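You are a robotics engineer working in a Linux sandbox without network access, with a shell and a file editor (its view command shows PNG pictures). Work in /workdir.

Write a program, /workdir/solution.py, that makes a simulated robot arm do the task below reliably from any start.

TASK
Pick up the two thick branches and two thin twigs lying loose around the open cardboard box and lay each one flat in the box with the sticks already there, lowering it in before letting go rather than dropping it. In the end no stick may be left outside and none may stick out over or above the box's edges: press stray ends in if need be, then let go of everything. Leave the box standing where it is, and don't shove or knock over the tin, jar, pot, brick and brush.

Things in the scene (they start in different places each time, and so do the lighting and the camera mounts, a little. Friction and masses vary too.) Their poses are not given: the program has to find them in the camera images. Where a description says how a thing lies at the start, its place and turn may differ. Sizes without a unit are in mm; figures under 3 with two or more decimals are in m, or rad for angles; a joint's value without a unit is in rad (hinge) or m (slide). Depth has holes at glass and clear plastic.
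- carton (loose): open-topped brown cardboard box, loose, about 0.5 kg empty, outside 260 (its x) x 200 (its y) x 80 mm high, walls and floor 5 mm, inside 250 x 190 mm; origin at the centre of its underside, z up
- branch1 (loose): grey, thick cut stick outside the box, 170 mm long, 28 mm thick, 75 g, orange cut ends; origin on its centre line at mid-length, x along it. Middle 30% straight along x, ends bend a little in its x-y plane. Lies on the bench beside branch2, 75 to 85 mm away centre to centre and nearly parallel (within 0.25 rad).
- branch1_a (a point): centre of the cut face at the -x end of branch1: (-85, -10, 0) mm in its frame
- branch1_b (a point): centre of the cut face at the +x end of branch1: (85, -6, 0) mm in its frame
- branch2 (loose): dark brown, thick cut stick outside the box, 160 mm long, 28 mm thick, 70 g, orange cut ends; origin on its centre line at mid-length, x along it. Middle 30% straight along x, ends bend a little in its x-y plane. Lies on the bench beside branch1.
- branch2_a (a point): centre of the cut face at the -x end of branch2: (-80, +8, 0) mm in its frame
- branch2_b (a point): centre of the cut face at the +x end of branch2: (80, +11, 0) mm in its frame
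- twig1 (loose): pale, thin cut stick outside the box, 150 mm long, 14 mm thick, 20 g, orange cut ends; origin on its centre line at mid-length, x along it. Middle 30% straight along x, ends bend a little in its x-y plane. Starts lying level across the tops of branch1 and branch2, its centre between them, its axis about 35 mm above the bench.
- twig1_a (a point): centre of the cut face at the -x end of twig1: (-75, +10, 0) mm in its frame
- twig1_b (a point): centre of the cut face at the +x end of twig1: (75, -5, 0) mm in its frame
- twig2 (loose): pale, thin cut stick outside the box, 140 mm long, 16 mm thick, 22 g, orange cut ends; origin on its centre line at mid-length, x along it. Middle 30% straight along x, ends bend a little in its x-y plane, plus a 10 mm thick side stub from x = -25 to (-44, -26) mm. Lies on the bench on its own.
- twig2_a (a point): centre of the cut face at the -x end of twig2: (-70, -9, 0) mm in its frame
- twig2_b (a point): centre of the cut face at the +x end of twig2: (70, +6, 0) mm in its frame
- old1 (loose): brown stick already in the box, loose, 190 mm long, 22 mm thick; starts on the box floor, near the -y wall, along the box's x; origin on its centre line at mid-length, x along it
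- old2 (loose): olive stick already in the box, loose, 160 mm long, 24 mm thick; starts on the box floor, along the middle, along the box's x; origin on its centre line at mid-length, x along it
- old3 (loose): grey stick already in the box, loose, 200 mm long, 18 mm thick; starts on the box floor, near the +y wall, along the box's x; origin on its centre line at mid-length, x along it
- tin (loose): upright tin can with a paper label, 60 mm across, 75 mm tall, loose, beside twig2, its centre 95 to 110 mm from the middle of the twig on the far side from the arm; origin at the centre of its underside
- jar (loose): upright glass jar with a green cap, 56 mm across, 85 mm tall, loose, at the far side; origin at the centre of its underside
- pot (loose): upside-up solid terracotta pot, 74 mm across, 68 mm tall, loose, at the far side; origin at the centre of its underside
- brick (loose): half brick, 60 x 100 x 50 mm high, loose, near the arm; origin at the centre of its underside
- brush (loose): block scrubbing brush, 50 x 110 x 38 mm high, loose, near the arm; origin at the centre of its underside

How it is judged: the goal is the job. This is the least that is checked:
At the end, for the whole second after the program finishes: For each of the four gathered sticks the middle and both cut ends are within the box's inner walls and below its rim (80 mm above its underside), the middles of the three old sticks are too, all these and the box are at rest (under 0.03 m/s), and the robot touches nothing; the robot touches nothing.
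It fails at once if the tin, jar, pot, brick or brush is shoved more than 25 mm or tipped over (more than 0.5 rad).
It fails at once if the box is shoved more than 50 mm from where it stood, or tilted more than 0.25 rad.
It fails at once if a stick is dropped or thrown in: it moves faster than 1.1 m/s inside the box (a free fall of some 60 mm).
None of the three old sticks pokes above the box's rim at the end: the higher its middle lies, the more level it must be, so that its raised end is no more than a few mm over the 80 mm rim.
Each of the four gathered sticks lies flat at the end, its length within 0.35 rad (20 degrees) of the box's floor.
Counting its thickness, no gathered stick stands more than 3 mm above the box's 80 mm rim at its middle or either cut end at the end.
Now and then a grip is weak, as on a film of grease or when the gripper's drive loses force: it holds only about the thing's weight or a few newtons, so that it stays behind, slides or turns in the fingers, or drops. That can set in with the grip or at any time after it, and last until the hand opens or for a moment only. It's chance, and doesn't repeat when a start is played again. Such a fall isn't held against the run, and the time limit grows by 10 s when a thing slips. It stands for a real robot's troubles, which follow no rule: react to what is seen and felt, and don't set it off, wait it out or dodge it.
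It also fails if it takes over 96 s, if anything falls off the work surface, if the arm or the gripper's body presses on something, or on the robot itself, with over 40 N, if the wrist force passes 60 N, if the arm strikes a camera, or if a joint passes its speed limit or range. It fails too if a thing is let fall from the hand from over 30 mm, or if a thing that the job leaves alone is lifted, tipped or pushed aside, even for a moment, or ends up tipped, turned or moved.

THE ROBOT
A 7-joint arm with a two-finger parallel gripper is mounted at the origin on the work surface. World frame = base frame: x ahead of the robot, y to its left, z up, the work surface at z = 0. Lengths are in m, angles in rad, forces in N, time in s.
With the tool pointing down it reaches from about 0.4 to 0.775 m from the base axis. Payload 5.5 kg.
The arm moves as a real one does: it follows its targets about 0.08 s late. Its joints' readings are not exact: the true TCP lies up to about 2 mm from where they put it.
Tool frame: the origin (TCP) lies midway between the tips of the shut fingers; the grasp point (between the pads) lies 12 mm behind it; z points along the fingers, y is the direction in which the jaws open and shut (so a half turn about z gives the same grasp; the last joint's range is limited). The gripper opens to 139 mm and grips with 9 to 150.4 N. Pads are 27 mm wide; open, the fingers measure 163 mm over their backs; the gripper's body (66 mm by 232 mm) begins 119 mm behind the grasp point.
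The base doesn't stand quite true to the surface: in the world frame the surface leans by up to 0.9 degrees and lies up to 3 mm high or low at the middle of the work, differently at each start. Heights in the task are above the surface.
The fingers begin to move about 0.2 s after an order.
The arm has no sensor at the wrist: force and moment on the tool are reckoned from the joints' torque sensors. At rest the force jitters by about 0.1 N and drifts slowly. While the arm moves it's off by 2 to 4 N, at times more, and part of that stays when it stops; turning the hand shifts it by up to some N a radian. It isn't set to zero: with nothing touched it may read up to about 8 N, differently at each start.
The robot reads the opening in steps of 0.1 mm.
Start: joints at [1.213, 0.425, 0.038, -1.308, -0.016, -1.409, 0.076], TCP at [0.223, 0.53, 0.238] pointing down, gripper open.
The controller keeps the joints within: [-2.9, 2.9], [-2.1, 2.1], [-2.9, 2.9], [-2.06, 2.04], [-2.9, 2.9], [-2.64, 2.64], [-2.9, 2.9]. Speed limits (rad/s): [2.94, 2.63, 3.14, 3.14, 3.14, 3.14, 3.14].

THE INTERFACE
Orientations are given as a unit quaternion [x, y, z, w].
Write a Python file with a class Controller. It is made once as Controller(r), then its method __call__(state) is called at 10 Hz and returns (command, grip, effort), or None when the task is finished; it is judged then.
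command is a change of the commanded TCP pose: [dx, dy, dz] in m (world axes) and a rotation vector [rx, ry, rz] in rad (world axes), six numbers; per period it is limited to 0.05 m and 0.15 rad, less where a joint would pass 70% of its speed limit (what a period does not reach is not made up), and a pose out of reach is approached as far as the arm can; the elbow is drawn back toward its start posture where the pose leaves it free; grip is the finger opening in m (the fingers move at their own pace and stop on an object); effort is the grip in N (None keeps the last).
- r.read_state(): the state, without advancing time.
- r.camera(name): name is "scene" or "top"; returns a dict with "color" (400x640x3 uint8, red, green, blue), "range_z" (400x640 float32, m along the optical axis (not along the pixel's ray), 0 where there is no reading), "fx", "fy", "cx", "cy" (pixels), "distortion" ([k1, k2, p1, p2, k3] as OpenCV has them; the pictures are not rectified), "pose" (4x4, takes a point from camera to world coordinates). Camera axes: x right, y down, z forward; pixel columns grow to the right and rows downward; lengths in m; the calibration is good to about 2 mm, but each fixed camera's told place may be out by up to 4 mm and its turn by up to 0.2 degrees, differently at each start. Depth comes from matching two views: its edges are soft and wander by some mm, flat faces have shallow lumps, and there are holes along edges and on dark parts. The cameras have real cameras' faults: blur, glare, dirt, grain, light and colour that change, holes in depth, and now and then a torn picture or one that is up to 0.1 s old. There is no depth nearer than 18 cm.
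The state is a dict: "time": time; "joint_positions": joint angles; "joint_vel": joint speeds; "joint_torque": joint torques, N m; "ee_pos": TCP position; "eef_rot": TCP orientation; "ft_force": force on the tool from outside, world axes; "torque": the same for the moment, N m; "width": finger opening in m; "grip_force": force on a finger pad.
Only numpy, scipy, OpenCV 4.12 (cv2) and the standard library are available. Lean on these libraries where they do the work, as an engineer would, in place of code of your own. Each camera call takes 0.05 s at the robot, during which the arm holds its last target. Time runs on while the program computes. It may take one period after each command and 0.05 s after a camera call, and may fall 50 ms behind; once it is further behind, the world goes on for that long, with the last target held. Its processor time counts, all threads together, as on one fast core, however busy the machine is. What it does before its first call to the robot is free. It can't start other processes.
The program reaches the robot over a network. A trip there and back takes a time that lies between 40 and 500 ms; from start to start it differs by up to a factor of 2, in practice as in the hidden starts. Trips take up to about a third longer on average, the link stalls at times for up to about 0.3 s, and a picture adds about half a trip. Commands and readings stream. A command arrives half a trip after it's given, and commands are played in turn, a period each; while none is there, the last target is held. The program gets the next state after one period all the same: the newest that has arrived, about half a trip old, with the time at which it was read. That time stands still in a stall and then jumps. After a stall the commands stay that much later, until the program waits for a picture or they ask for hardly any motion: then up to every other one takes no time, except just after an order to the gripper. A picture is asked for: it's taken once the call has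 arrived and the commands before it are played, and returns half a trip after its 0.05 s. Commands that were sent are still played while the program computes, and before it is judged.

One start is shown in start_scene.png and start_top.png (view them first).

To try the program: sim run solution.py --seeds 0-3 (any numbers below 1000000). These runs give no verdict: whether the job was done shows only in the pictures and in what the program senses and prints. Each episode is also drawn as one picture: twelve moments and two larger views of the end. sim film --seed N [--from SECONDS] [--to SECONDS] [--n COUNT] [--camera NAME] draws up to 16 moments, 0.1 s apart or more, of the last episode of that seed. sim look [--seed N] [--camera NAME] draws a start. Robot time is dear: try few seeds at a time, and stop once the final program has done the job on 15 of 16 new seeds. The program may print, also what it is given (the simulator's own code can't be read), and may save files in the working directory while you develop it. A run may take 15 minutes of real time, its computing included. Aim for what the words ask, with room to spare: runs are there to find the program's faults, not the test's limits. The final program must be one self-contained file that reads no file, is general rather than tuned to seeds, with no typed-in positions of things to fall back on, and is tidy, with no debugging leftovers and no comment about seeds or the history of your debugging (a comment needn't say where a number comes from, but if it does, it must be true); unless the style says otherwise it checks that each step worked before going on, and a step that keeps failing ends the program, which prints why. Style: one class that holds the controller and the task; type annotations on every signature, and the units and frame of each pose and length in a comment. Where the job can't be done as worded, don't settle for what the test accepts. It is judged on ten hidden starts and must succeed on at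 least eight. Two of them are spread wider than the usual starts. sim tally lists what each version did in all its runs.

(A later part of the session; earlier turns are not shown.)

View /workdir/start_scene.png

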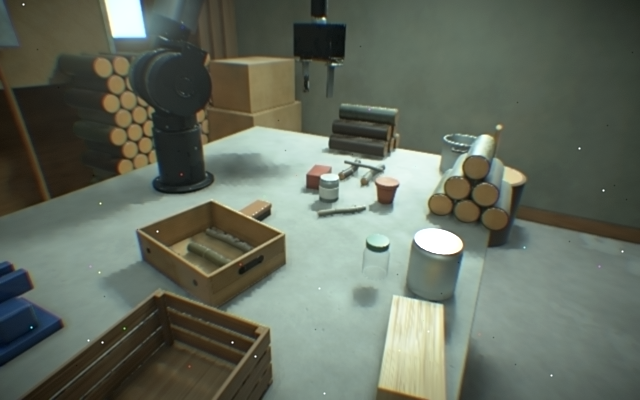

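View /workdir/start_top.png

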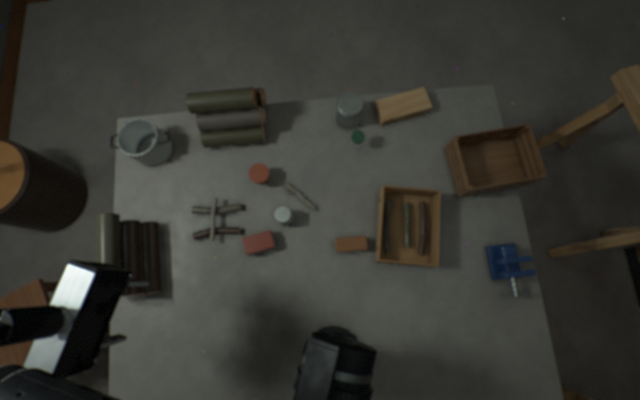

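```bash
cd /workdir; cat > solution.py <<'E'
"""Gather four loose sticks from the bench and lay them flat in the cardboard box.

Every round: look from the start pose, pick the topmost stray stick, lower it onto the
best bed in the box, and let go.  The next look is the check that the round worked.

Units are m, rad, N and s throughout.  Frames:
  world   the robot's base frame.
  height  distance above the bench's surface; goes with world x, y.
  box     origin at the centre of the box, x along its length.
  stick   origin at the middle of a stick, x along it, y level.
A hand pose is [x, y, z, yaw, pitch] of the TCP in the world frame: the fingers point down,
tool x (along a held stick) has the heading yaw and rises by pitch.
"""
from collections.abc import Generator
from types import SimpleNamespace
from typing import Any

import cv2
import numpy as np
from scipy import ndimage, optimize
from scipy.spatial.transform import Rotation

# A step of the task yields one TCP increment a period (world frame, m and rad).
Steps = Generator[np.ndarray, None, Any]


class Controller:
    """Perception, planning and motion for the whole task."""

    PERIOD = 0.1                                # s
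    STICK_COUNT = 4
    MAX_FAILURES = 3                            # rounds in a row that may fail

    # Height map: world x, y of its first cell and cell size in m; rows run along x.
    MAP_ORIGIN = np.array([0.10, -0.75])
    MAP_SHAPE = (340, 600)
    CELL = 0.0025

    # The things, m.
    BOX_INNER = np.array([0.125, 0.095])        # half sizes, box frame
    BOX_WALL = 0.005
    BOX_HEIGHT = 0.080
    TWIG_RADIUS, TWIG_LENGTH = 0.008, 0.150     # the larger of each kind
    BRANCH_RADIUS, BRANCH_LENGTH = 0.014, 0.170

    # The robot, m unless noted.
    REACH = (0.33, 0.79)                        # from the base axis
    PAD_HALF_WIDTH = 0.0135                     # along tool x
    FINGER_THICKNESS = 0.012                    # along tool y
    BODY_HALF = np.array([0.033, 0.116])        # along tool x, y
    BODY_SETBACK = 0.131                        # behind the TCP
    WRIST_RANGE = 2.5                           # rad, hand yaw relative to the arm's bearing
    MAX_PITCH = 0.6                             # rad

    # Motion.
    CARRY_HEIGHT = 0.185                        # m; a dangling stick still clears the jar
    SPEED, ACCELERATION = 0.45, 1.3             # m/s, m/s^2
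    TURN_RATE = 1.4                             # rad/s
    FIRM_GRIP, LIGHT_GRIP = 40.0, 10.0          # N

    def __init__(self, r: Any) -> None:
        self.robot = r
        self.state: dict[str, Any] = {}
        self.pose = np.zeros(5)                 # commanded hand pose
        self.home = np.zeros(5)                 # hand pose that leaves the top view clear
        self.opening = 0.05                     # m
        self.effort = self.FIRM_GRIP            # N
        self.rays: dict[str, np.ndarray] = {}   # per camera: pixel rays at unit depth, camera frame
        self.planes: dict[str, np.ndarray] = {}  # per camera: bench z = plane . (x, y, 1), world
        self.bench = np.zeros(3)                # the same plane as the arm finds it
        self.heights = np.zeros(self.MAP_SHAPE, np.float32)   # latest height map, m
        self.backdrop: np.ndarray | None = None  # first height map less the loose sticks, m
        self.box = np.zeros(3)                  # world x, y, yaw
        self.steps = self._task()

    def __call__(self, state: dict[str, Any]) -> tuple[np.ndarray, float, float] | None:
        self.state = state
        try:
            return next(self.steps), self.opening, self.effort
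        except StopIteration:
            return None

    # ------------------------------------------------------------------ the task

    def _task(self) -> Steps:
        try:
            yield from self._gather()
        except RuntimeError as reason:
            self._say(f"giving up: {reason}")

    def _gather(self) -> Steps:
        tool_x = Rotation.from_quat(self.state["eef_rot"]).as_matrix()[:, 0]
        self.pose = np.r_[self.state["ee_pos"], np.arctan2(tool_x[1], tool_x[0]), 0.0]
        self.home = self.pose.copy()
        strays = self._first_look()
        yield from self._touch_bench(strays)
        failures = 0
        while strays:
            stick, grasp = self._choose_grasp(strays)
            if (yield from self._pick(stick, grasp)):
                yield from self._place(stick, grasp, len(strays) - 1)
            yield from self._travel(self.home)
            before, strays = len(strays), self._look()
            self._say(f"{len(strays)} stray stick(s) left")
            failures = 0 if len(strays) < before else failures + 1
            if failures > self.MAX_FAILURES:
                raise RuntimeError(f"no stick got into the box in {failures} tries")
        self._say("done: no stick is seen outside the box, over its edges or steep in it")

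    def _touch_bench(self, sticks: list[SimpleNamespace]) -> Steps:
        """Correct the bench plane by one touch, slowly because the arm is very stiff."""
        spot = self._free_spot(sticks[0].centre)                    # world x, y
        start = self._hand_pose(spot, 0.007, np.arctan2(spot[1], spot[0]))
        self.opening = 0.01
        yield from self._travel(start)
        yield from self._wait(0.2)
        if not (yield from self._feel_down(0.016, 0.0035)):
            raise RuntimeError("the bench is not where the cameras show it")
        error = self.state["ee_pos"][2] - self._bench_z(spot)       # m
        self.bench[2] += error
        self._say(f"bench touched {1000 * error:+.1f} mm from where it was seen")

    def _pick(self, stick: SimpleNamespace, grasp: SimpleNamespace) -> Steps:
        """Close on the stick; returns whether it is between the fingers."""
        self.opening, self.effort = grasp.opening, self.FIRM_GRIP
        target = self._hand_pose(grasp.point, grasp.height, grasp.yaw, grasp.pitch)
        yield from self._travel(target + [0, 0, 0.012, 0, 0])
        if (yield from self._feel_down(0.012, 0.03)):
            self._say("the fingers met something on the way down")
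            yield from self._move(self.pose + [0, 0, 0.003, 0, 0])
        yield from self._set_fingers(0.0)
        width = self.state["width"]
        if not 0.009 < width < 0.036:
            self._say(f"the fingers closed to {1000 * width:.0f} mm: not a stick")
            yield from self._set_fingers(grasp.opening)
            return False
        stick.radius = width / 2
        return True

    def _place(self, stick: SimpleNamespace, grasp: SimpleNamespace, more: int) -> Steps:
        """Carry the held stick to the box and set it down; `more` sticks are still to come."""
        yield from self._wait(self.PERIOD)
        bed = self._choose_bed(stick, grasp, more)
        over = self._hand_pose(bed.point, self.CARRY_HEIGHT, bed.yaw)
        if not (yield from self._travel(over, carrying=True)):
            self._say("the stick slipped out of the fingers")
            return
        self._held_pitch(stick)
        if not (yield from self._move(self._hand_pose(bed.point, bed.height + 0.010, bed.yaw),
                                      carrying=True)):
            self._say("the stick slipped out over the box")
            return
        self.effort = self.LIGHT_GRIP
        yield from self._wait(0.2)
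        touched = yield from self._feel_down(bed.height + 0.010 - bed.lowest, 0.012)
        self._say(f"set down: touched {touched}")
        yield from self._set_fingers(2 * stick.radius + 0.008)

    def _say(self, text: str) -> None:
        print(f"[{self.state['time']:5.1f} s] {text}")

    # ------------------------------------------------------------------ motion

    def _hand_pose(self, point: np.ndarray, height: float, yaw: float,
                   pitch: float = 0.0) -> np.ndarray:
        """Hand pose with the TCP at world x, y `point`, `height` m above the bench."""
        return np.r_[point, self._bench_z(point) + height, yaw, pitch]

    def _bench_z(self, point: np.ndarray) -> float:
        """World z of the bench at world x, y `point`, m."""
        return float(self.bench @ [point[0], point[1], 1.0])

    @staticmethod
    def _rotation(pose: np.ndarray) -> Rotation:
        """Tool-to-world rotation of a hand pose."""
        return Rotation.from_euler("ZYX", [pose[3], -pose[4], np.pi])

    def _step_to(self, pose: np.ndarray) -> np.ndarray:
        """The command that takes the commanded hand pose to `pose`."""
        turn = self._rotation(pose) * self._rotation(self.pose).inv()
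        command = np.r_[pose[:3] - self.pose[:3], turn.as_rotvec()]
        self.pose = np.array(pose, float)
        return command

    def _wait(self, seconds: float) -> Steps:
        for _ in range(round(seconds / self.PERIOD)):
            yield np.zeros(6)

    def _path(self, start: np.ndarray, goal: np.ndarray) -> np.ndarray:
        """Hand poses, one a period, on a smooth arc about the base from `start` to `goal`."""
        ends = np.array([start, goal])
        radii, bearings = np.hypot(ends[:, 0], ends[:, 1]), np.arctan2(ends[:, 1], ends[:, 0])
        change, swing = goal - start, bearings[1] - bearings[0]
        length = np.linalg.norm([radii.max() * swing, radii[1] - radii[0], change[2]])
        turn = np.hypot(max(abs(change[3]), abs(change[3] - swing)), change[4])
        cruise = max(length / self.SPEED, turn / self.TURN_RATE,
                     np.sqrt(length / self.ACCELERATION), self.PERIOD)          # s
        ramp = min(cruise, self.SPEED / self.ACCELERATION + self.PERIOD)        # s
        speeds = np.convolve(np.ones(int(np.ceil(cruise / self.PERIOD))),
                             np.ones(int(np.ceil(ramp / self.PERIOD))))
        share = np.cumsum(speeds) / speeds.sum()
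        path = start + share[:, None] * change
        radius, bearing = radii[0] + share * (radii[1] - radii[0]), bearings[0] + share * swing
        path[:, 0], path[:, 1] = radius * np.cos(bearing), radius * np.sin(bearing)
        return path

    def _move(self, *goals: np.ndarray, carrying: bool = False) -> Steps:
        """Go through hand poses, rounding the corners; returns False if a carried stick is lost."""
        increments, start = np.zeros((0, 5)), self.pose
        for goal in goals:
            leg = np.diff(self._path(start, goal), axis=0, prepend=[start])
            shared = min(2, len(leg) // 3, len(increments) // 3)
            if shared:
                increments[-shared:] += leg[:shared]
            increments, start = np.vstack([increments, leg[shared:]]), goal
        for increment in increments:
            yield self._step_to(self.pose + increment)
            if carrying and not self._holding():
                yield from self._brake(increment)
                return False
        yield from self._arrive()
        return not carrying or self._holding()

    def _brake(self, increment: np.ndarray) -> Steps:
        """Come to rest from a hand pose `increment` a period."""
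        for share in (0.66, 0.33):
            yield self._step_to(self.pose + share * increment)

    def _arrive(self) -> Steps:
        """Wait for the arm to reach its commanded pose, making up any shortfall."""
        for _ in range(3):
            deadline = self.state["time"] + 1.0
            while self.state["time"] < deadline:
                if np.linalg.norm(self.state["ee_pos"] - self.pose[:3]) < 0.003:
                    return
                yield np.zeros(6)
            goal = self.pose
            tool_x = Rotation.from_quat(self.state["eef_rot"]).as_matrix()[:, 0]
            yaw = goal[3] + self._wrap(np.arctan2(tool_x[1], tool_x[0]) - goal[3], 2 * np.pi)
            self.pose = np.r_[self.state["ee_pos"], yaw, np.arcsin(tool_x[2])]
            for pose in self._path(self.pose, goal):
                yield self._step_to(pose)
        raise RuntimeError(f"the arm cannot reach {np.round(self.pose[:3], 3)}")

    def _travel(self, goal: np.ndarray, carrying: bool = False) -> Steps:
        """Go up, across and down to hand pose `goal`; returns False if a carried stick is lost."""
        level = self._bench_z(goal) + (self.CARRY_HEIGHT if carrying else 0.15)     # world z
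        up, over = self.pose.copy(), goal.copy()
        up[2], over[2] = max(up[2], level), max(over[2], level)
        rise = [up] if up[2] > self.pose[2] + 1e-3 else []
        if not (yield from self._move(*rise, over, carrying=carrying)):
            return False
        return over[2] < goal[2] + 1e-3 or (yield from self._move(goal, carrying=carrying))

    def _feel_down(self, distance: float, speed: float) -> Steps:
        """Lower by `distance` m at `speed` m/s; stops and returns True on contact.

        The command never runs far ahead of the reported pose, so that a stalled link
        cannot drive the fingers into what they have met.
        """
        floor, step = self.pose[2] - distance, speed * self.PERIOD              # m
        forces = [self.state["ft_force"][2]]                                    # N, world z
        lag = max(self.state["ee_pos"][2] - self.pose[2], 0.0)                  # m
        remaining = 3                           # periods for the arm to catch up at the end
        while remaining:
            forces.append(self.state["ft_force"][2])
            if forces[-1] - np.median(forces[-8:-1]) > 4.0:
                yield self._step_to(self.pose + [0, 0, 2 * step, 0, 0])
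                return True
            ahead = self.state["ee_pos"][2] - self.pose[2] > min(lag, 0.001) + 3.5 * step + 0.0005
            remaining -= self.pose[2] <= floor + 1e-6
            drop = 0.0 if ahead else min(step, self.pose[2] - floor)
            yield self._step_to(self.pose - [0, 0, drop, 0, 0])
        return False

    def _set_fingers(self, opening: float) -> Steps:
        """Order a finger opening in m and wait until the fingers have stopped."""
        self.opening = opening
        ordered, first = self.state["time"], self.state["width"]
        while self.state["time"] < ordered + 1.3:
            last = self.state
            yield np.zeros(6)
            width = self.state["width"]
            still = self.state["time"] > last["time"] and abs(width - last["width"]) < 0.0005
            if abs(width - opening) < 0.0015 or (still and abs(width - first) > 0.003):
                return

    def _holding(self) -> bool:
        return self.state["width"] > 0.007

    # ------------------------------------------------------------------ geometry helpers

    @staticmethod
    def _wrap(angle: Any, period: float) -> Any:
        """`angle` brought within half a `period` of zero, rad."""
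        return (angle + period / 2) % period - period / 2

    @staticmethod
    def _turned(points: np.ndarray, yaw: Any) -> np.ndarray:
        """Plane `points` (..., 2) turned by `yaw` rad, which broadcasts against them."""
        x, y, c, s = points[..., 0], points[..., 1], np.cos(yaw), np.sin(yaw)
        return np.stack([c * x - s * y, s * x + c * y], -1)

    @staticmethod
    def _grid(xs: Any, ys: Any) -> np.ndarray:
        """All pairs of `xs` and `ys`, (n, 2)."""
        return np.stack(np.meshgrid(xs, ys, indexing="ij"), -1).reshape(-1, 2)

    def _cell_points(self, mask: np.ndarray) -> np.ndarray:
        """World x, y of the map cells in `mask`, m."""
        return np.argwhere(mask) * self.CELL + self.MAP_ORIGIN

    def _sample(self, heights: np.ndarray, points: np.ndarray) -> np.ndarray:
        """Values of a map at world x, y `points` (..., 2)."""
        cells = np.moveaxis((points - self.MAP_ORIGIN) / self.CELL, -1, 0)
        return ndimage.map_coordinates(heights, cells, order=1, mode="nearest")

    def _widened(self, heights: np.ndarray, margin: float) -> np.ndarray:
        """A map in which everything is `margin` m wider all round."""
        size = 2 * round(margin / self.CELL) + 1
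        return cv2.dilate(heights, cv2.getStructuringElement(cv2.MORPH_ELLIPSE, (size, size)))

    def _past_wall(self, points: np.ndarray, box: np.ndarray) -> np.ndarray:
        """How far world x, y `points` lie beyond the inner walls of `box`, m; negative inside."""
        return (np.abs(self._turned(points - box[:2], -box[2])) - self.BOX_INNER).max(-1)

    def _finger_prints(self, narrow: float, wide: float) -> np.ndarray:
        """Points under the fingertips at openings from `narrow` to `wide` m, tool x, y."""
        across = np.linspace(narrow / 2, wide / 2 + self.FINGER_THICKNESS, 4)
        return self._grid(np.linspace(-1, 1, 4) * self.PAD_HALF_WIDTH, np.r_[-across, across])

    def _body_print(self) -> np.ndarray:
        """Points under the gripper's body, tool x, y in m."""
        return self._grid(np.linspace(-1, 1, 3), np.linspace(-1, 1, 9)) * self.BODY_HALF

    # ------------------------------------------------------------------ perception

    def _cloud(self, camera: str, count: int) -> np.ndarray:
        """World points, m, for each pixel of the mean of `count` pictures; NaN in holes."""
        shots = [self.robot.camera(camera) for _ in range(count)]
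        shot = shots[0]
        depths = np.stack([s["range_z"] for s in shots])
        if camera not in self.rays:
            rows, columns = depths.shape[1:]
            pixels = self._grid(np.arange(rows), np.arange(columns))[:, None, ::-1].astype(np.float32)
            matrix = np.array([[shot["fx"], 0, shot["cx"]], [0, shot["fy"], shot["cy"]], [0, 0, 1]])
            flat = cv2.undistortPoints(pixels, matrix, np.asarray(shot["distortion"]))
            self.rays[camera] = cv2.convertPointsToHomogeneous(flat).reshape(rows, columns, 3)
        readings = (depths > 0).sum(0, dtype=np.float32)
        depth = depths.sum(0) / np.where(readings > 0, readings, np.nan)
        return cv2.transform(self.rays[camera] * depth[..., None], np.asarray(shot["pose"])[:3])

    def _fit_bench(self, cloud: np.ndarray) -> np.ndarray:
        """The plane of the bench within reach: z = plane . (x, y, 1), world frame."""
        points = cloud[::2, ::2].reshape(-1, 3).astype(float)
        radius = np.hypot(points[:, 0], points[:, 1])
        points = points[(radius > self.REACH[0]) & (radius < self.REACH[1])
                        & (points[:, 0] > 0.25) & (np.abs(points[:, 2]) < 0.03)]
        if len(points) < 500:
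            raise RuntimeError("the bench is not in view")
        basis = np.c_[points[:, :2], np.ones(len(points))]
        plane = np.array([0.0, 0.0, np.median(points[:, 2])])
        for tolerance in (0.015, 0.008, 0.005, 0.004, 0.004):                   # m
            near = np.abs(basis @ plane - points[:, 2]) < tolerance
            plane = np.linalg.lstsq(basis[near], points[near, 2], rcond=None)[0]
        return plane

    def _height_map(self, cloud: np.ndarray) -> np.ndarray:
        """Heights above the bench on the map's grid, m, from the top camera's world points."""
        points = cv2.resize(cloud, None, fx=2, fy=2).reshape(-1, 3)
        far = self.MAP_ORIGIN + (np.array(self.MAP_SHAPE) - 1) * self.CELL
        points = points[(points[:, 0] > self.MAP_ORIGIN[0]) & (points[:, 0] < far[0])
                        & (points[:, 1] > self.MAP_ORIGIN[1]) & (points[:, 1] < far[1])]
        plane = self.planes["top"]
        height = (points[:, 2] - points[:, :2] @ plane[:2] - plane[2]).astype(np.float32)
        height[height > 0.225] = -1.0           # the parked hand
        cells = np.rint((points[:, :2] - self.MAP_ORIGIN) / self.CELL).astype(int)
        heights = np.full(self.MAP_SHAPE, -1.0, np.float32)
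        np.maximum.at(heights.ravel(), np.ravel_multi_index(cells.T, self.MAP_SHAPE), height)
        nearest = ndimage.distance_transform_edt(heights < -0.02, return_distances=False,
                                                 return_indices=True)
        return cv2.medianBlur(heights[tuple(nearest)], 3)

    def _first_look(self) -> list[SimpleNamespace]:
        """Find the bench, the box and the loose sticks, topmost first."""
        self.planes["scene"] = self._fit_bench(self._cloud("scene", 1))
        for _ in range(3):
            cloud = self._cloud("top", 3)
            self.planes["top"] = self._fit_bench(cloud)
            self.heights = self._height_map(cloud)
            self.box = self._refine_box(self._search_box())
            outside = self._past_wall(self._cell_points(np.ones(self.MAP_SHAPE)), self.box) > 0.015
            sticks = self._find_sticks(outside.reshape(self.MAP_SHAPE) & (self.heights < 0.055))
            if len(sticks) >= self.STICK_COUNT:
                break
        else:
            raise RuntimeError(f"only {len(sticks)} of the {self.STICK_COUNT} sticks can be seen")
        sticks = sticks[:self.STICK_COUNT]
        self.bench = (self.planes["top"] + self.planes["scene"]) / 2
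        self.backdrop = self._without(self.heights, sticks, 0.012)
        return sorted(sticks, key=lambda stick: -stick.top)

    def _look(self) -> list[SimpleNamespace]:
        """Renew the map; returns the sticks that do not lie flat in the box, topmost first."""
        self.heights = self._height_map(self._cloud("top", 3))
        self.box = self._refine_box(self.box)
        sticks = self._find_sticks(self.heights - self.backdrop > 0.006)
        return sorted(filter(self._is_stray, sticks), key=lambda stick: -stick.top)

    def _is_stray(self, stick: SimpleNamespace) -> bool:
        line = stick.centre + self._turned(stick.line, stick.yaw)               # world x, y
        highest = stick.top + abs(np.sin(stick.pitch)) * stick.length / 2       # m
        return bool(self._past_wall(line, self.box).max() > self.BOX_WALL
                    or highest > self.BOX_HEIGHT or abs(stick.pitch) > 0.32)

    def _without(self, heights: np.ndarray, sticks: list[SimpleNamespace],
                 margin: float) -> np.ndarray:
        """A map with `sticks`, and `margin` m around them, levelled to the bench."""
        cleared = heights.copy()
        for stick in sticks:
            line = stick.centre + self._turned(stick.line, stick.yaw)
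            cells = np.rint((line - self.MAP_ORIGIN) / self.CELL).astype(np.int32)[:, ::-1]
            cv2.polylines(cleared, [np.ascontiguousarray(cells)], False, 0.0,
                          round(2 * (stick.radius + margin) / self.CELL))
        return cleared

    def _search_box(self) -> np.ndarray:
        """Rough world x, y, yaw of the box: a rim of its size and height around a low inside."""
        coarse = self._widened(self.heights, self.CELL)[::2, ::2]
        rim = ((coarse > 0.05) & (coarse < self.BOX_HEIGHT + 0.01)).astype(np.float32)
        rim -= coarse > self.BOX_HEIGHT + 0.01
        offsets = 2 * self.CELL * np.arange(-36, 37)
        patch = self._grid(offsets, offsets).reshape(len(offsets), len(offsets), 2)
        best_score, best = -np.inf, np.zeros(3)
        for yaw in np.arange(-np.pi / 2, np.pi / 2, 0.08):
            past = self._past_wall(patch, np.array([0.0, 0.0, yaw])) - self.BOX_WALL / 2
            ring, inside = np.abs(past) < 0.005, past < -0.025
            score = (cv2.filter2D(rim, -1, ring / ring.sum(), borderType=cv2.BORDER_CONSTANT)
                     - cv2.filter2D(np.abs(rim), -1, inside / inside.sum()))
            cell = np.unravel_index(score.argmax(), score.shape)
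            if score[cell] > best_score:
                best_score = score[cell]
                best = np.r_[self.MAP_ORIGIN + 2 * self.CELL * np.array(cell), yaw]
        if best_score < 0.45:
            raise RuntimeError("the box cannot be seen")
        return best

    def _refine_box(self, box: np.ndarray) -> np.ndarray:
        """World x, y, yaw of the box, fitted to the crest of its rim starting from `box`."""
        smooth = cv2.GaussianBlur(self.heights, (0, 0), 0.8)
        crest = ((smooth > 0.055) & (smooth < self.BOX_HEIGHT + 0.008)
                 & (smooth > self._widened(smooth, 0.0075) - 0.007))
        points = self._cell_points(crest)
        points = points[np.abs(self._past_wall(points, box)) < 0.025]
        if len(points) < 150:
            raise RuntimeError("the box's rim cannot be seen")

        def misfit(pose: np.ndarray) -> np.ndarray:
            return self._past_wall(points, pose) - self.BOX_WALL / 2

        return optimize.least_squares(misfit, box, loss="cauchy", f_scale=0.005).x

    def _ridges(self, mask: np.ndarray) -> np.ndarray:
        """Crest points of narrow ridges within `mask`: rows of world x, y, height, heading."""
        smooth = cv2.GaussianBlur(self.heights, (0, 0), 1.0)
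        soft = cv2.GaussianBlur(self.heights, (0, 0), 1.6)
        mask = mask & (smooth > 0.007) & (smooth < 0.15)
        points, height = self._cell_points(mask), smooth[mask]
        xx, xy, yy = (cv2.Sobel(soft, -1, columns, rows)[mask]
                      for rows, columns in ((2, 0), (1, 1), (0, 2)))
        heading = 0.5 * np.arctan2(2 * xy, xx - yy)
        across = self._turned(np.array([0.0, 1.0]), heading)
        peak = self._sample(soft, points)
        keep = np.abs(np.hypot(*points.T) - np.mean(self.REACH)) < np.ptp(self.REACH) / 2 + 0.08
        for side in (-1, 1):
            keep &= peak >= self._sample(soft, points + side * self.CELL * across)
        points, height, heading, across = points[keep], height[keep], heading[keep], across[keep]
        flanks = np.array([-1, 1])[:, None] * np.array([0.010, 0.015, 0.020])   # m
        beside = self._sample(smooth, points[:, None, None] + flanks[..., None] * across[:, None, None])
        stands_out = height - beside.min(2).max(1) > 0.004
        return np.c_[points, height, heading][stands_out]

    def _find_sticks(self, mask: np.ndarray) -> list[SimpleNamespace]:
        """Sticks whose crests lie in `mask`, the most clearly seen first."""
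        ridges = self._ridges(mask)
        on_wall = ((np.abs(self._past_wall(ridges[:, :2], self.box) - self.BOX_WALL / 2) < 0.010)
                   & (ridges[:, 2] > 0.045) & (ridges[:, 2] < self.BOX_HEIGHT + 0.004)
                   & (np.abs(self._wrap(ridges[:, 3] - self.box[2], np.pi / 2)) < 0.35))
        ridges = ridges[~on_wall]
        random, sticks = np.random.default_rng(0), []
        while len(ridges) >= 16:
            # Try lines through pairs of crest points and keep the one most others lie on.
            pairs = random.integers(len(ridges), size=(2, 6000))
            first, second = ridges[pairs[0]], ridges[pairs[1]]
            chord = second - first
            span, heading = np.hypot(chord[:, 0], chord[:, 1]), np.arctan2(chord[:, 1], chord[:, 0])
            fit = np.flatnonzero((span > 0.05) & (span < 0.15)
                                 & (np.abs(self._wrap(first[:, 3] - heading, np.pi)) < 0.4)
                                 & (np.abs(self._wrap(second[:, 3] - heading, np.pi)) < 0.4))[:150]
            if not len(fit):
                break
            middle, heading = (first + second)[fit, None] / 2, heading[fit, None]
            local = self._turned(ridges[:, :2] - middle[..., :2], -heading)
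            expected = middle[..., 2] + local[..., 0] * (chord[fit, 2] / span[fit])[:, None]
            on_line = ((np.abs(local[..., 0]) < 0.10) & (np.abs(local[..., 1]) < 0.008)
                       & (np.abs(ridges[:, 2] - expected) < 0.006)
                       & (np.abs(self._wrap(ridges[:, 3] - heading, np.pi)) < 0.6))
            best = on_line.sum(1).argmax()
            if on_line[best].sum() < 16:
                break
            stick = self._fit_stick(ridges[on_line[best], :3], heading[best, 0])
            ridges = ridges[~on_line[best]]
            if stick:
                sticks.append(stick)
        return sticks

    def _fit_stick(self, crest: np.ndarray, yaw: float) -> SimpleNamespace | None:
        """A stick from crest points (world x, y, height) that run about along `yaw`, or None.

        centre: world x, y of its middle; yaw: heading there; pitch: rise along that heading;
        top: height of its crest at the middle; radius, length: m; line: centre line, stick frame.
        """
        origin = crest[:, :2].mean(0)
        along, aside = self._turned(crest[:, :2] - origin, -yaw).T
        bend = np.polyfit(along, aside, 2)
        slope = np.polyfit(along, crest[:, 2], 1)
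        # Follow the crest both ways; another stick lying across does not end it.
        stations = np.arange(-0.14, 0.14, 0.002)
        inner = np.clip(stations, along.min(), along.max())
        offsets = np.polyval(bend, inner) + np.polyval(np.polyder(bend), inner) * (stations - inner)
        track = origin + self._turned(np.c_[stations, offsets], yaw)
        sway = self._turned(self._grid([0.0], [-0.003, 0.0, 0.003]), yaw)
        rise = self._sample(self.heights, track[:, None] + sway).max(1) - np.polyval(slope, stations)
        beyond = (stations < along.min() - 0.015) | (stations > along.max() + 0.015)
        present = ndimage.binary_closing((rise > -0.0065) & ~(beyond & (rise > 0.008)), np.ones(5))
        runs = ndimage.label(present)[0]
        if not runs.any():
            return None
        run = np.flatnonzero(runs == np.bincount(runs[runs > 0]).argmax())
        low, high = stations[run[0]], stations[run[-1]]
        pitch = float(np.arctan(slope[0]))
        length = (high - low) / np.cos(pitch)
        if not 0.10 < length < 0.215:
            return None
        middle = (low + high) / 2
        centre = origin + self._turned(np.array([middle, np.polyval(bend, middle)]), yaw)
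        central = np.abs(along - middle) < 0.045
        if central.sum() >= 12 and np.ptp(along[central]) > 0.04:
            yaw += np.arctan(np.polyfit(along[central], aside[central], 1)[0])
        line = self._turned(track[np.linspace(run[0], run[-1], 15).round().astype(int)] - centre, -yaw)
        # Twigs and branches differ in how wide they are a little below the crest.
        section = self._turned(self._grid([0.0], np.arange(-0.02, 0.0201, 0.001)), yaw)
        profiles = self._sample(self.heights, crest[:, None, :2] + section) - crest[:, 2:]
        width = 0.001 * np.median((profiles > -0.007).sum(1))
        top = float(np.polyval(slope, middle))
        thick = width > 0.0185 and top > 0.02
        return SimpleNamespace(centre=centre, yaw=yaw, pitch=pitch, top=top, length=length, line=line,
                               radius=self.BRANCH_RADIUS if thick else self.TWIG_RADIUS, width=width)

    def _held_pitch(self, stick: SimpleNamespace) -> float:
        self._cloud("scene", 1)
        return 0.0

    # ------------------------------------------------------------------ planning

    def _free_spot(self, near: np.ndarray) -> np.ndarray:
        """World x, y of bare bench close to `near`, far enough out for the arm to give a little."""
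        bare = (self._widened(self.heights, 0.045) < 0.008) & (self._widened(self.heights, 0.13) < 0.11)
        spots = self._cell_points(bare)
        radius = np.hypot(*spots.T)
        spots = spots[(radius > 0.5) & (radius < 0.74)]
        if not len(spots):
            raise RuntimeError("there is no bare bench to touch")
        cost = np.linalg.norm(spots - (2 * near + self.box[:2]) / 3, axis=1) - 0.7 * np.hypot(*spots.T)
        return spots[cost.argmin()]

    def _choose_grasp(self, sticks: list[SimpleNamespace]) -> tuple[SimpleNamespace, SimpleNamespace]:
        """The first of `sticks` that the fingers can get round, and the grasp for it."""
        for stick in sticks:
            grasp = self._plan_grasp(stick)
            if grasp:
                return stick, grasp
        raise RuntimeError("there is no room for the fingers beside any stray stick")

    def _plan_grasp(self, stick: SimpleNamespace) -> SimpleNamespace | None:
        """A grasp square to the stick, as near its middle as its neighbours allow, or None.

        point: world x, y of the TCP; height: of the TCP; yaw, pitch: of the hand; opening: m;
        bite: how far the fingertips reach past the stick's axis, m;
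        line: the stick's centre line as it will be held, along and across the hand, m.
        """
        pitch = float(np.clip(stick.pitch, -self.MAX_PITCH, self.MAX_PITCH))
        others = self._without(self.heights, [stick], 0.006)
        obstacles = {margin: self._widened(others, margin) for margin in (0.0075, 0.005, 0.0025)}
        tall = self._widened(self.heights, 0.015)
        lowest_tip = 0.003 + self.PAD_HALF_WIDTH * abs(np.sin(pitch))           # height, m
        best_cost, best = np.inf, None
        for shift in np.arange(-0.05, 0.0501, 0.005):
            sides = np.interp([shift - 0.015, shift, shift + 0.015], *stick.line.T)
            yaw = stick.yaw + (np.arctan2(sides[2] - sides[0], 0.03) if abs(shift) > 0.02 else 0.0)
            on_axis = stick.centre + self._turned(np.array([shift, sides[1]]), stick.yaw)
            axis = stick.top + 0.002 + shift * np.tan(stick.pitch) - stick.radius / np.cos(stick.pitch)
            axis = max(axis, stick.radius)                                      # height, m
            bite = min(0.007, (axis - lowest_tip) / np.cos(pitch))
            point = on_axis + self._turned(np.array([bite * np.sin(pitch), 0.0]), yaw)
            height = axis - bite * np.cos(pitch)
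            body = self._body_print() - [self.BODY_SETBACK * np.sin(pitch), 0.0]
            headroom = (height + self.BODY_SETBACK * np.cos(pitch) - self.BODY_HALF[0] * abs(np.sin(pitch))
                        - self._sample(tall, point + self._turned(body, yaw)).max())
            if headroom < 0.005 or not self.REACH[0] < np.hypot(*point) < self.REACH[1]:
                continue
            for gap in (0.014, 0.010, 0.007):   # between the stick and each open finger, m
                opening = 2 * (stick.radius + gap)
                prints = point + self._turned(self._finger_prints(opening - gap, opening), yaw)
                for margin, heights in obstacles.items():
                    cost = abs(shift) + 3 * (0.014 - gap) + 5 * (0.0075 - margin)
                    if cost < best_cost and self._sample(heights, prints).max() < max(height, 0.0085):
                        line = self._turned(stick.line - [shift, sides[1]], stick.yaw - yaw)
                        best_cost, best = cost, SimpleNamespace(
                            point=point, height=height, yaw=yaw, pitch=pitch, opening=opening,
                            bite=bite, line=line / [np.cos(stick.pitch), 1.0])
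        if best:
            bearing = np.arctan2(best.point[1], best.point[0])
            yaw = bearing + self._wrap(best.yaw - bearing, np.pi)
            if np.cos(yaw - best.yaw) < 0:
                best.pitch, best.line = -best.pitch, -best.line[::-1]
            best.yaw = yaw
        return best

    def _choose_bed(self, stick: SimpleNamespace, grasp: SimpleNamespace, more: int) -> SimpleNamespace:
        """Where in the box the held stick will lie low and level without having to fall.

        point: world x, y of the TCP; yaw: of the hand; height: of the TCP when the stick or a
        finger is expected to touch; lowest: the TCP height that must not be passed.
        """
        radius, thick = stick.radius, stick.radius > 0.011
        line = grasp.line.copy()
        middle = (line[0, 0] + line[-1, 0]) / 2
        full = self.BRANCH_LENGTH if thick else self.TWIG_LENGTH
        line[:, 0] = np.linspace(middle - full / 2, middle + full / 2, len(line))
        bearing = np.arctan2(self.box[1], self.box[0])

        # Candidates that keep the stick and the fingers clear of the walls.
        spots = self._grid(np.arange(-0.096, 0.0961, 0.006), np.arange(-0.064, 0.0641, 0.004))
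        yaws = bearing + np.arange(-self.WRIST_RANGE, self.WRIST_RANGE, 0.09)
        points = np.repeat(self.box[:2] + self._turned(spots, self.box[2]), len(yaws), 0)
        yaws = np.tile(yaws, len(spots))[:, None]
        reach = radius + 0.004 + self.FINGER_THICKNESS
        outline = np.vstack([line[0] + [[0, -radius], [0, radius]], line[-1] + [[0, -radius], [0, radius]],
                             self._grid([-self.PAD_HALF_WIDTH, self.PAD_HALF_WIDTH], [-reach, reach])])
        room = -self._past_wall(points[:, None] + self._turned(outline, yaws), self.box).max(1)
        fits = (room > 0.013) & (np.hypot(*points.T) < self.REACH[1] - 0.015)
        points, yaws, room = points[fits], yaws[fits], room[fits]
        if not len(points):
            raise RuntimeError("the inside of the box is out of reach")

        # Height of the stick's axis where it would touch the contents, at each map cell.
        contents = self._without(self.heights, [stick], 0.006)
        inside = self._past_wall(self._cell_points(np.ones(self.MAP_SHAPE)), self.box) < -0.012
        contents = np.where(inside.reshape(self.MAP_SHAPE), np.maximum(contents, self.BOX_WALL),
                            self.BOX_WALL).astype(np.float32)
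        touching = np.max([self._widened(contents, aside) + np.sqrt(radius ** 2 - aside ** 2)
                           for aside in (0.0, 0.5 * radius, 0.8 * radius)], 0).astype(np.float32)

        # Let go, the stick settles on the upper hull of its supports.  Each candidate is
        # judged a little to either side as well, since it may land or roll there.
        before, after = np.triu_indices(len(line), 1)
        contacts, rests, tilts = [], [], []
        for aside in (0.0, -0.006, 0.006):
            support = self._sample(touching, points[:, None] + self._turned(line + [0, aside], yaws))
            contacts.append(support.max(1))
            for balance in middle + np.array([-0.014, 0.014]):
                spans = (line[before, 0] < balance) & (line[after, 0] > balance)
                a, b = before[spans], after[spans]
                slopes = (support[:, b] - support[:, a]) / (line[b, 0] - line[a, 0])
                hull = (support[:, a] + slopes * (balance - line[a, 0])).argmax(1)
                slope = np.take_along_axis(slopes, hull[:, None], 1)[:, 0]
                rests.append(support[np.arange(len(hull)), a[hull]] + slope * (middle - line[a[hull], 0]))
                tilts.append(np.abs(slope))
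        prints = points[:, None] + self._turned(self._finger_prints(2 * radius, 2 * radius + 0.008), yaws)
        under_fingers = self._sample(self._widened(contents, 0.005), prints).max(1)
        under_body = self._sample(self._widened(self.heights, 0.015),
                                  points[:, None] + self._turned(self._body_print(), yaws)).max(1)
        lowest = np.maximum(under_fingers + 0.002, under_body + 0.01 - self.BODY_SETBACK)
        height = np.maximum(contacts[0] - grasp.bite, lowest)
        fall = height + grasp.bite - np.min(rests, 0)
        top, tilt = np.max(contacts, 0) + radius, np.max(tilts, 0)

        cost = (fall + 3 * np.maximum(fall - 0.014, 0) + 0.4 * top + 3 * np.maximum(top - 0.066, 0)
                + 0.02 * tilt + 0.3 * np.maximum(tilt - 0.17, 0) + 1.5 * np.maximum(0.021 - room, 0)
                + 0.002 * np.abs(yaws[:, 0] - grasp.yaw))
        if more and not thick:
            # Keep to an end of the box, so that longer sticks still fit beside this one.
            ends = points[:, None] + self._turned(line[[0, -1]], yaws)
            lengthwise = self._turned(ends - self.box[:2], -self.box[2])[..., 0]
            cost -= 0.2 * np.maximum(lengthwise.min(1), -lengthwise.max(1)).clip(0)
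        best = cost.argmin()
        return SimpleNamespace(point=points[best], yaw=yaws[best, 0], height=height[best],
                               lowest=max(lowest[best], height[best] - 0.008),
                               info=np.array([fall[best], top[best], tilt[best], room[best], cost[best]]))
E
cat > off.py <<'E'
import pickle,numpy as np,cv2,sys,time,glob
from solution import Controller
np.set_printoptions(precision=3,suppress=True,linewidth=200)
class Fake:
    def __init__(s,d): s.d=d; s.i=0
    def camera(s,n): s.i+=1; return s.d[n][s.i%len(s.d[n])]
def draw(c,sticks,extra=(),H=None,S=2):
    H=c.heights if H is None else H
    im=cv2.applyColorMap(np.clip((H+.005)/.09*255,0,255).astype(np.uint8),cv2.COLORMAP_TURBO); im=cv2.resize(im,None,fx=S,fy=S,interpolation=0)
    def pl(p,col,cl=False): cv2.polylines(im,[np.rint(((p-c.MAP_ORIGIN)/c.CELL+.5)*S-.5)[:,::-1].astype(np.int32).copy()],cl,col,1)
    pl(c.box[:2]+c._turned(np.array([[1,1],[1,-1],[-1,-1],[-1,1]])*(c.BOX_INNER+.0025),c.box[2]),(255,255,255),True)
    for s in sticks:
        pl(s.centre+c._turned(s.line,s.yaw),(0,0,0)); pl(s.centre+c._turned(np.array([[0,-.02],[0,.02]]),s.yaw),(255,255,255))
    for p in extra: pl(p,(255,0,255))
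    return im[::-1,::-1][30*S:-50*S,60*S:-70*S]
if __name__=='__main__':
  ims=[]
  for i in range(8):
    c=Controller(Fake(pickle.load(open(f'data/p{i}.pkl','rb')))); c.state={'time':0}
    t=time.process_time(); st=c._first_look(); print(i,'box',c.box,'t %.2f'%(time.process_time()-t),'spot',c._free_spot(st[0].centre))
    ex=[]; H0=c.heights.copy()
    for k,s in enumerate(st):
        t=time.process_time(); g=c._plan_grasp(s); t1=time.process_time(); b=c._choose_bed(s,g,3-k); t2=time.process_time()
        print('   top %.3f len %.3f w %.3f pitch %.2f r %.3f'%(s.top,s.length,s.width,s.pitch,s.radius),'shift %.3f open %.3f h %.3f'%(np.linalg.norm(g.point-s.centre),g.opening,g.height),'bed',c._turned(b.point-c.box[:2],-c.box[2]),'%.0f'%np.degrees(c._wrap(b.yaw-c.box[2],np.pi)),b.info,'%.2f %.2f'%(t1-t,t2-t1))
        L=b.point+c._turned(g.line,b.yaw); ex.append(L)
        c.heights=c._without(c.heights,[s],.006) if k else np.minimum(c.heights,np.where(c._without(np.ones_like(H0),[s],.006)>0,1,np.where(c._without(np.ones_like(H0),st[1:],0)>0,0,.026))).astype(np.float32)
        m=np.ones(H0.shape,np.uint8); cv2.polylines(m,[np.rint((L-c.MAP_ORIGIN)/c.CELL)[:,::-1].astype(np.int32).copy()],False,0,1)
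        d=cv2.distanceTransform(m,cv2.DIST_L2,5)*c.CELL; z=b.height+g.bite-b.info[0]*.7
        c.heights=np.maximum(c.heights,np.where(d<s.radius,z+np.sqrt(np.maximum(s.radius**2-d**2,0)),-1)).astype(np.float32)
    ims.append(draw(c,st,ex,H0))
  cv2.imwrite('a.png',np.vstack([np.hstack(ims[i:i+2]) for i in range(0,8,2)]))
E
OMP_NUM_THREADS=1 python3 off.py
```

View /workdir/a.png

```text
0 box [ 0.49  -0.374  0.255] t 0.35 spot [0.562 0.055]
   top 0.034 len 0.142 w 0.013 pitch -0.00 r 0.008 shift 0.000 open 0.044 h 0.021 bed [-0.078  0.   ] -87 [0.003 0.04  0.011 0.019 0.008] 0.01 0.13
   top 0.027 len 0.170 w 0.023 pitch -0.04 r 0.014 shift 0.010 open 0.056 h 0.008 bed [ 0.018 -0.028] 32 [0.001 0.054 0.028 0.021 0.024] 0.01 0.08
   top 0.026 len 0.162 w 0.023 pitch -0.01 r 0.014 shift 0.000 open 0.056 h 0.007 bed [0.006 0.032] 32 [0.002 0.057 0.047 0.018 0.03 ] 0.01 0.08
   top 0.013 len 0.136 w 0.022 pitch -0.01 r 0.008 shift 0.000 open 0.044 h 0.003 bed [ 0.006 -0.004] -61 [0.    0.068 0.003 0.022 0.033] 0.01 0.12
1 box [0.377 0.39  0.269] t 0.32 spot [ 0.48  -0.142]
   top 0.035 len 0.144 w 0.015 pitch -0.00 r 0.008 shift 0.000 open 0.044 h 0.022 bed [-0.078  0.   ] 88 [0.005 0.041 0.054 0.02  0.014] 0.01 0.13
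   top 0.027 len 0.152 w 0.018 pitch -0.01 r 0.008 shift 0.000 open 0.044 h 0.014 bed [0.066 0.   ] -87 [0.002 0.046 0.166 0.019 0.014] 0.01 0.12
   top 0.027 len 0.162 w 0.019 pitch 0.00 r 0.014 shift 0.020 open 0.056 h 0.008 bed [-0.03  -0.008] 52 [0.    0.062 0.083 0.02  0.032] 0.01 0.08
   top 0.010 len 0.170 w 0.021 pitch -0.02 r 0.008 shift 0.000 open 0.044 h 0.003 bed [0.066 0.   ] 88 [0.001 0.062 0.036 0.02  0.03 ] 0.01 0.12
2 box [ 0.485 -0.257  0.02 ] t 0.32 spot [0.503 0.105]
   top 0.032 len 0.154 w 0.015 pitch -0.07 r 0.008 shift 0.010 open 0.044 h 0.020 bed [ 0.084 -0.012] -89 [0.002 0.042 0.012 0.017 0.009] 0.01 0.13
   top 0.025 len 0.158 w 0.023 pitch -0.05 r 0.014 shift 0.015 open 0.056 h 0.007 bed [-0.03  -0.028] 18 [0.    0.057 0.024 0.022 0.024] 0.01 0.09
   top 0.025 len 0.168 w 0.019 pitch -0.02 r 0.014 shift 0.000 open 0.056 h 0.007 bed [-0.018  0.036] -7 [0.005 0.054 0.114 0.023 0.03 ] 0.01 0.08
   top 0.012 len 0.138 w 0.022 pitch 0.01 r 0.008 shift 0.000 open 0.044 h 0.003 bed [-0.012  0.04 ] -7 [0.001 0.066 0.002 0.029 0.03 ] 0.01 0.12
3 box [ 0.502 -0.369  0.283] t 0.30 spot [0.495 0.073]
   top 0.033 len 0.148 w 0.012 pitch 0.02 r 0.008 shift 0.005 open 0.044 h 0.020 bed [ 0.078 -0.004] 88 [0.005 0.046 0.012 0.02  0.012] 0.01 0.13
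   top 0.027 len 0.156 w 0.022 pitch 0.03 r 0.014 shift 0.000 open 0.056 h 0.008 bed [-0.006  0.   ] -41 [0.001 0.054 0.092 0.023 0.025] 0.01 0.08
   top 0.025 len 0.170 w 0.021 pitch -0.00 r 0.014 shift 0.000 open 0.056 h 0.007 bed [0.03  0.004] -46 [0.013 0.071 0.148 0.017 0.067] 0.01 0.08
   top 0.012 len 0.152 w 0.020 pitch 0.00 r 0.008 shift 0.000 open 0.044 h 0.003 bed [-0.078  0.   ] -77 [0.004 0.045 0.094 0.019 0.028] 0.01 0.12
4 box [0.547 0.288 0.221] t 0.31 spot [ 0.483 -0.135]
   top 0.035 len 0.144 w 0.013 pitch -0.03 r 0.008 shift 0.000 open 0.044 h 0.022 bed [0.078 0.   ] 88 [0.004 0.042 0.067 0.019 0.013] 0.01 0.11
   top 0.028 len 0.158 w 0.021 pitch -0.02 r 0.014 shift 0.020 open 0.056 h 0.009 bed [-0.012  0.012] 52 [0.001 0.056 0.095 0.021 0.027] 0.01 0.08
   top 0.026 len 0.172 w 0.019 pitch -0.01 r 0.014 shift 0.000 open 0.056 h 0.007 bed [ 0.036 -0.008] 42 [0.005 0.067 0.089 0.019 0.046] 0.01 0.07
   top 0.012 len 0.136 w 0.021 pitch -0.01 r 0.008 shift 0.000 open 0.044 h 0.003 bed [-0.03  -0.004] 52 [0.001 0.07  0.019 0.027 0.044] 0.01 0.11
5 box [ 0.551  0.218 -0.121] t 0.32 spot [ 0.535 -0.068]
   top 0.033 len 0.140 w 0.013 pitch 0.01 r 0.008 shift 0.000 open 0.044 h 0.020 bed [0.078 0.   ] -89 [0.003 0.044 0.147 0.02  0.012] 0.01 0.13
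   top 0.027 len 0.152 w 0.021 pitch -0.01 r 0.014 shift 0.000 open 0.056 h 0.008 bed [-0.012 -0.016] 35 [0.001 0.056 0.013 0.025 0.024] 0.01 0.08
   top 0.025 len 0.172 w 0.022 pitch -0.02 r 0.014 shift 0.000 open 0.056 h 0.007 bed [-0.036  0.032] 35 [0.008 0.055 0.05  0.013 0.044] 0.01 0.08
   top 0.013 len 0.144 w 0.024 pitch -0.00 r 0.008 shift 0.000 open 0.044 h 0.003 bed [0.072 0.   ] -89 [0.001 0.059 0.007 0.02  0.027] 0.01 0.12
6 box [ 0.58  -0.236 -0.086] t 0.32 spot [0.508 0.16 ]
   top 0.035 len 0.144 w 0.014 pitch -0.01 r 0.008 shift 0.005 open 0.044 h 0.022 bed [-0.078  0.008] -77 [0.    0.039 0.029 0.017 0.012] 0.01 0.13
   top 0.027 len 0.160 w 0.020 pitch 0.04 r 0.014 shift 0.025 open 0.056 h 0.008 bed [-0.03   0.012] -57 [0.001 0.054 0.066 0.019 0.027] 0.01 0.07
   top 0.027 len 0.170 w 0.022 pitch 0.01 r 0.014 shift 0.000 open 0.056 h 0.008 bed [0.048 0.008] -57 [0.002 0.055 0.076 0.015 0.035] 0.01 0.08
   top 0.012 len 0.136 w 0.023 pitch -0.01 r 0.008 shift 0.000 open 0.044 h 0.003 bed [-0.078  0.   ] -77 [0.001 0.054 0.022 0.02  0.025] 0.01 0.12
7 box [ 0.509  0.24  -0.172] t 0.32 spot [ 0.57  -0.073]
   top 0.034 len 0.152 w 0.014 pitch -0.02 r 0.008 shift 0.005 open 0.044 h 0.021 bed [ 0.078 -0.004] -87 [0.005 0.043 0.068 0.018 0.016] 0.01 0.12
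   top 0.026 len 0.154 w 0.022 pitch -0.02 r 0.014 shift 0.000 open 0.056 h 0.007 bed [-0.018 -0.008] -51 [0.    0.056 0.1   0.022 0.026] 0.01 0.08
   top 0.025 len 0.162 w 0.021 pitch -0.00 r 0.014 shift 0.000 open 0.056 h 0.007 bed [0.036 0.008] -46 [0.009 0.068 0.151 0.02  0.049] 0.01 0.08
   top 0.012 len 0.148 w 0.022 pitch 0.01 r 0.008 shift 0.000 open 0.044 h 0.003 bed [-0.084  0.004] -82 [0.007 0.045 0.113 0.015 0.036] 0.01 0.12
```

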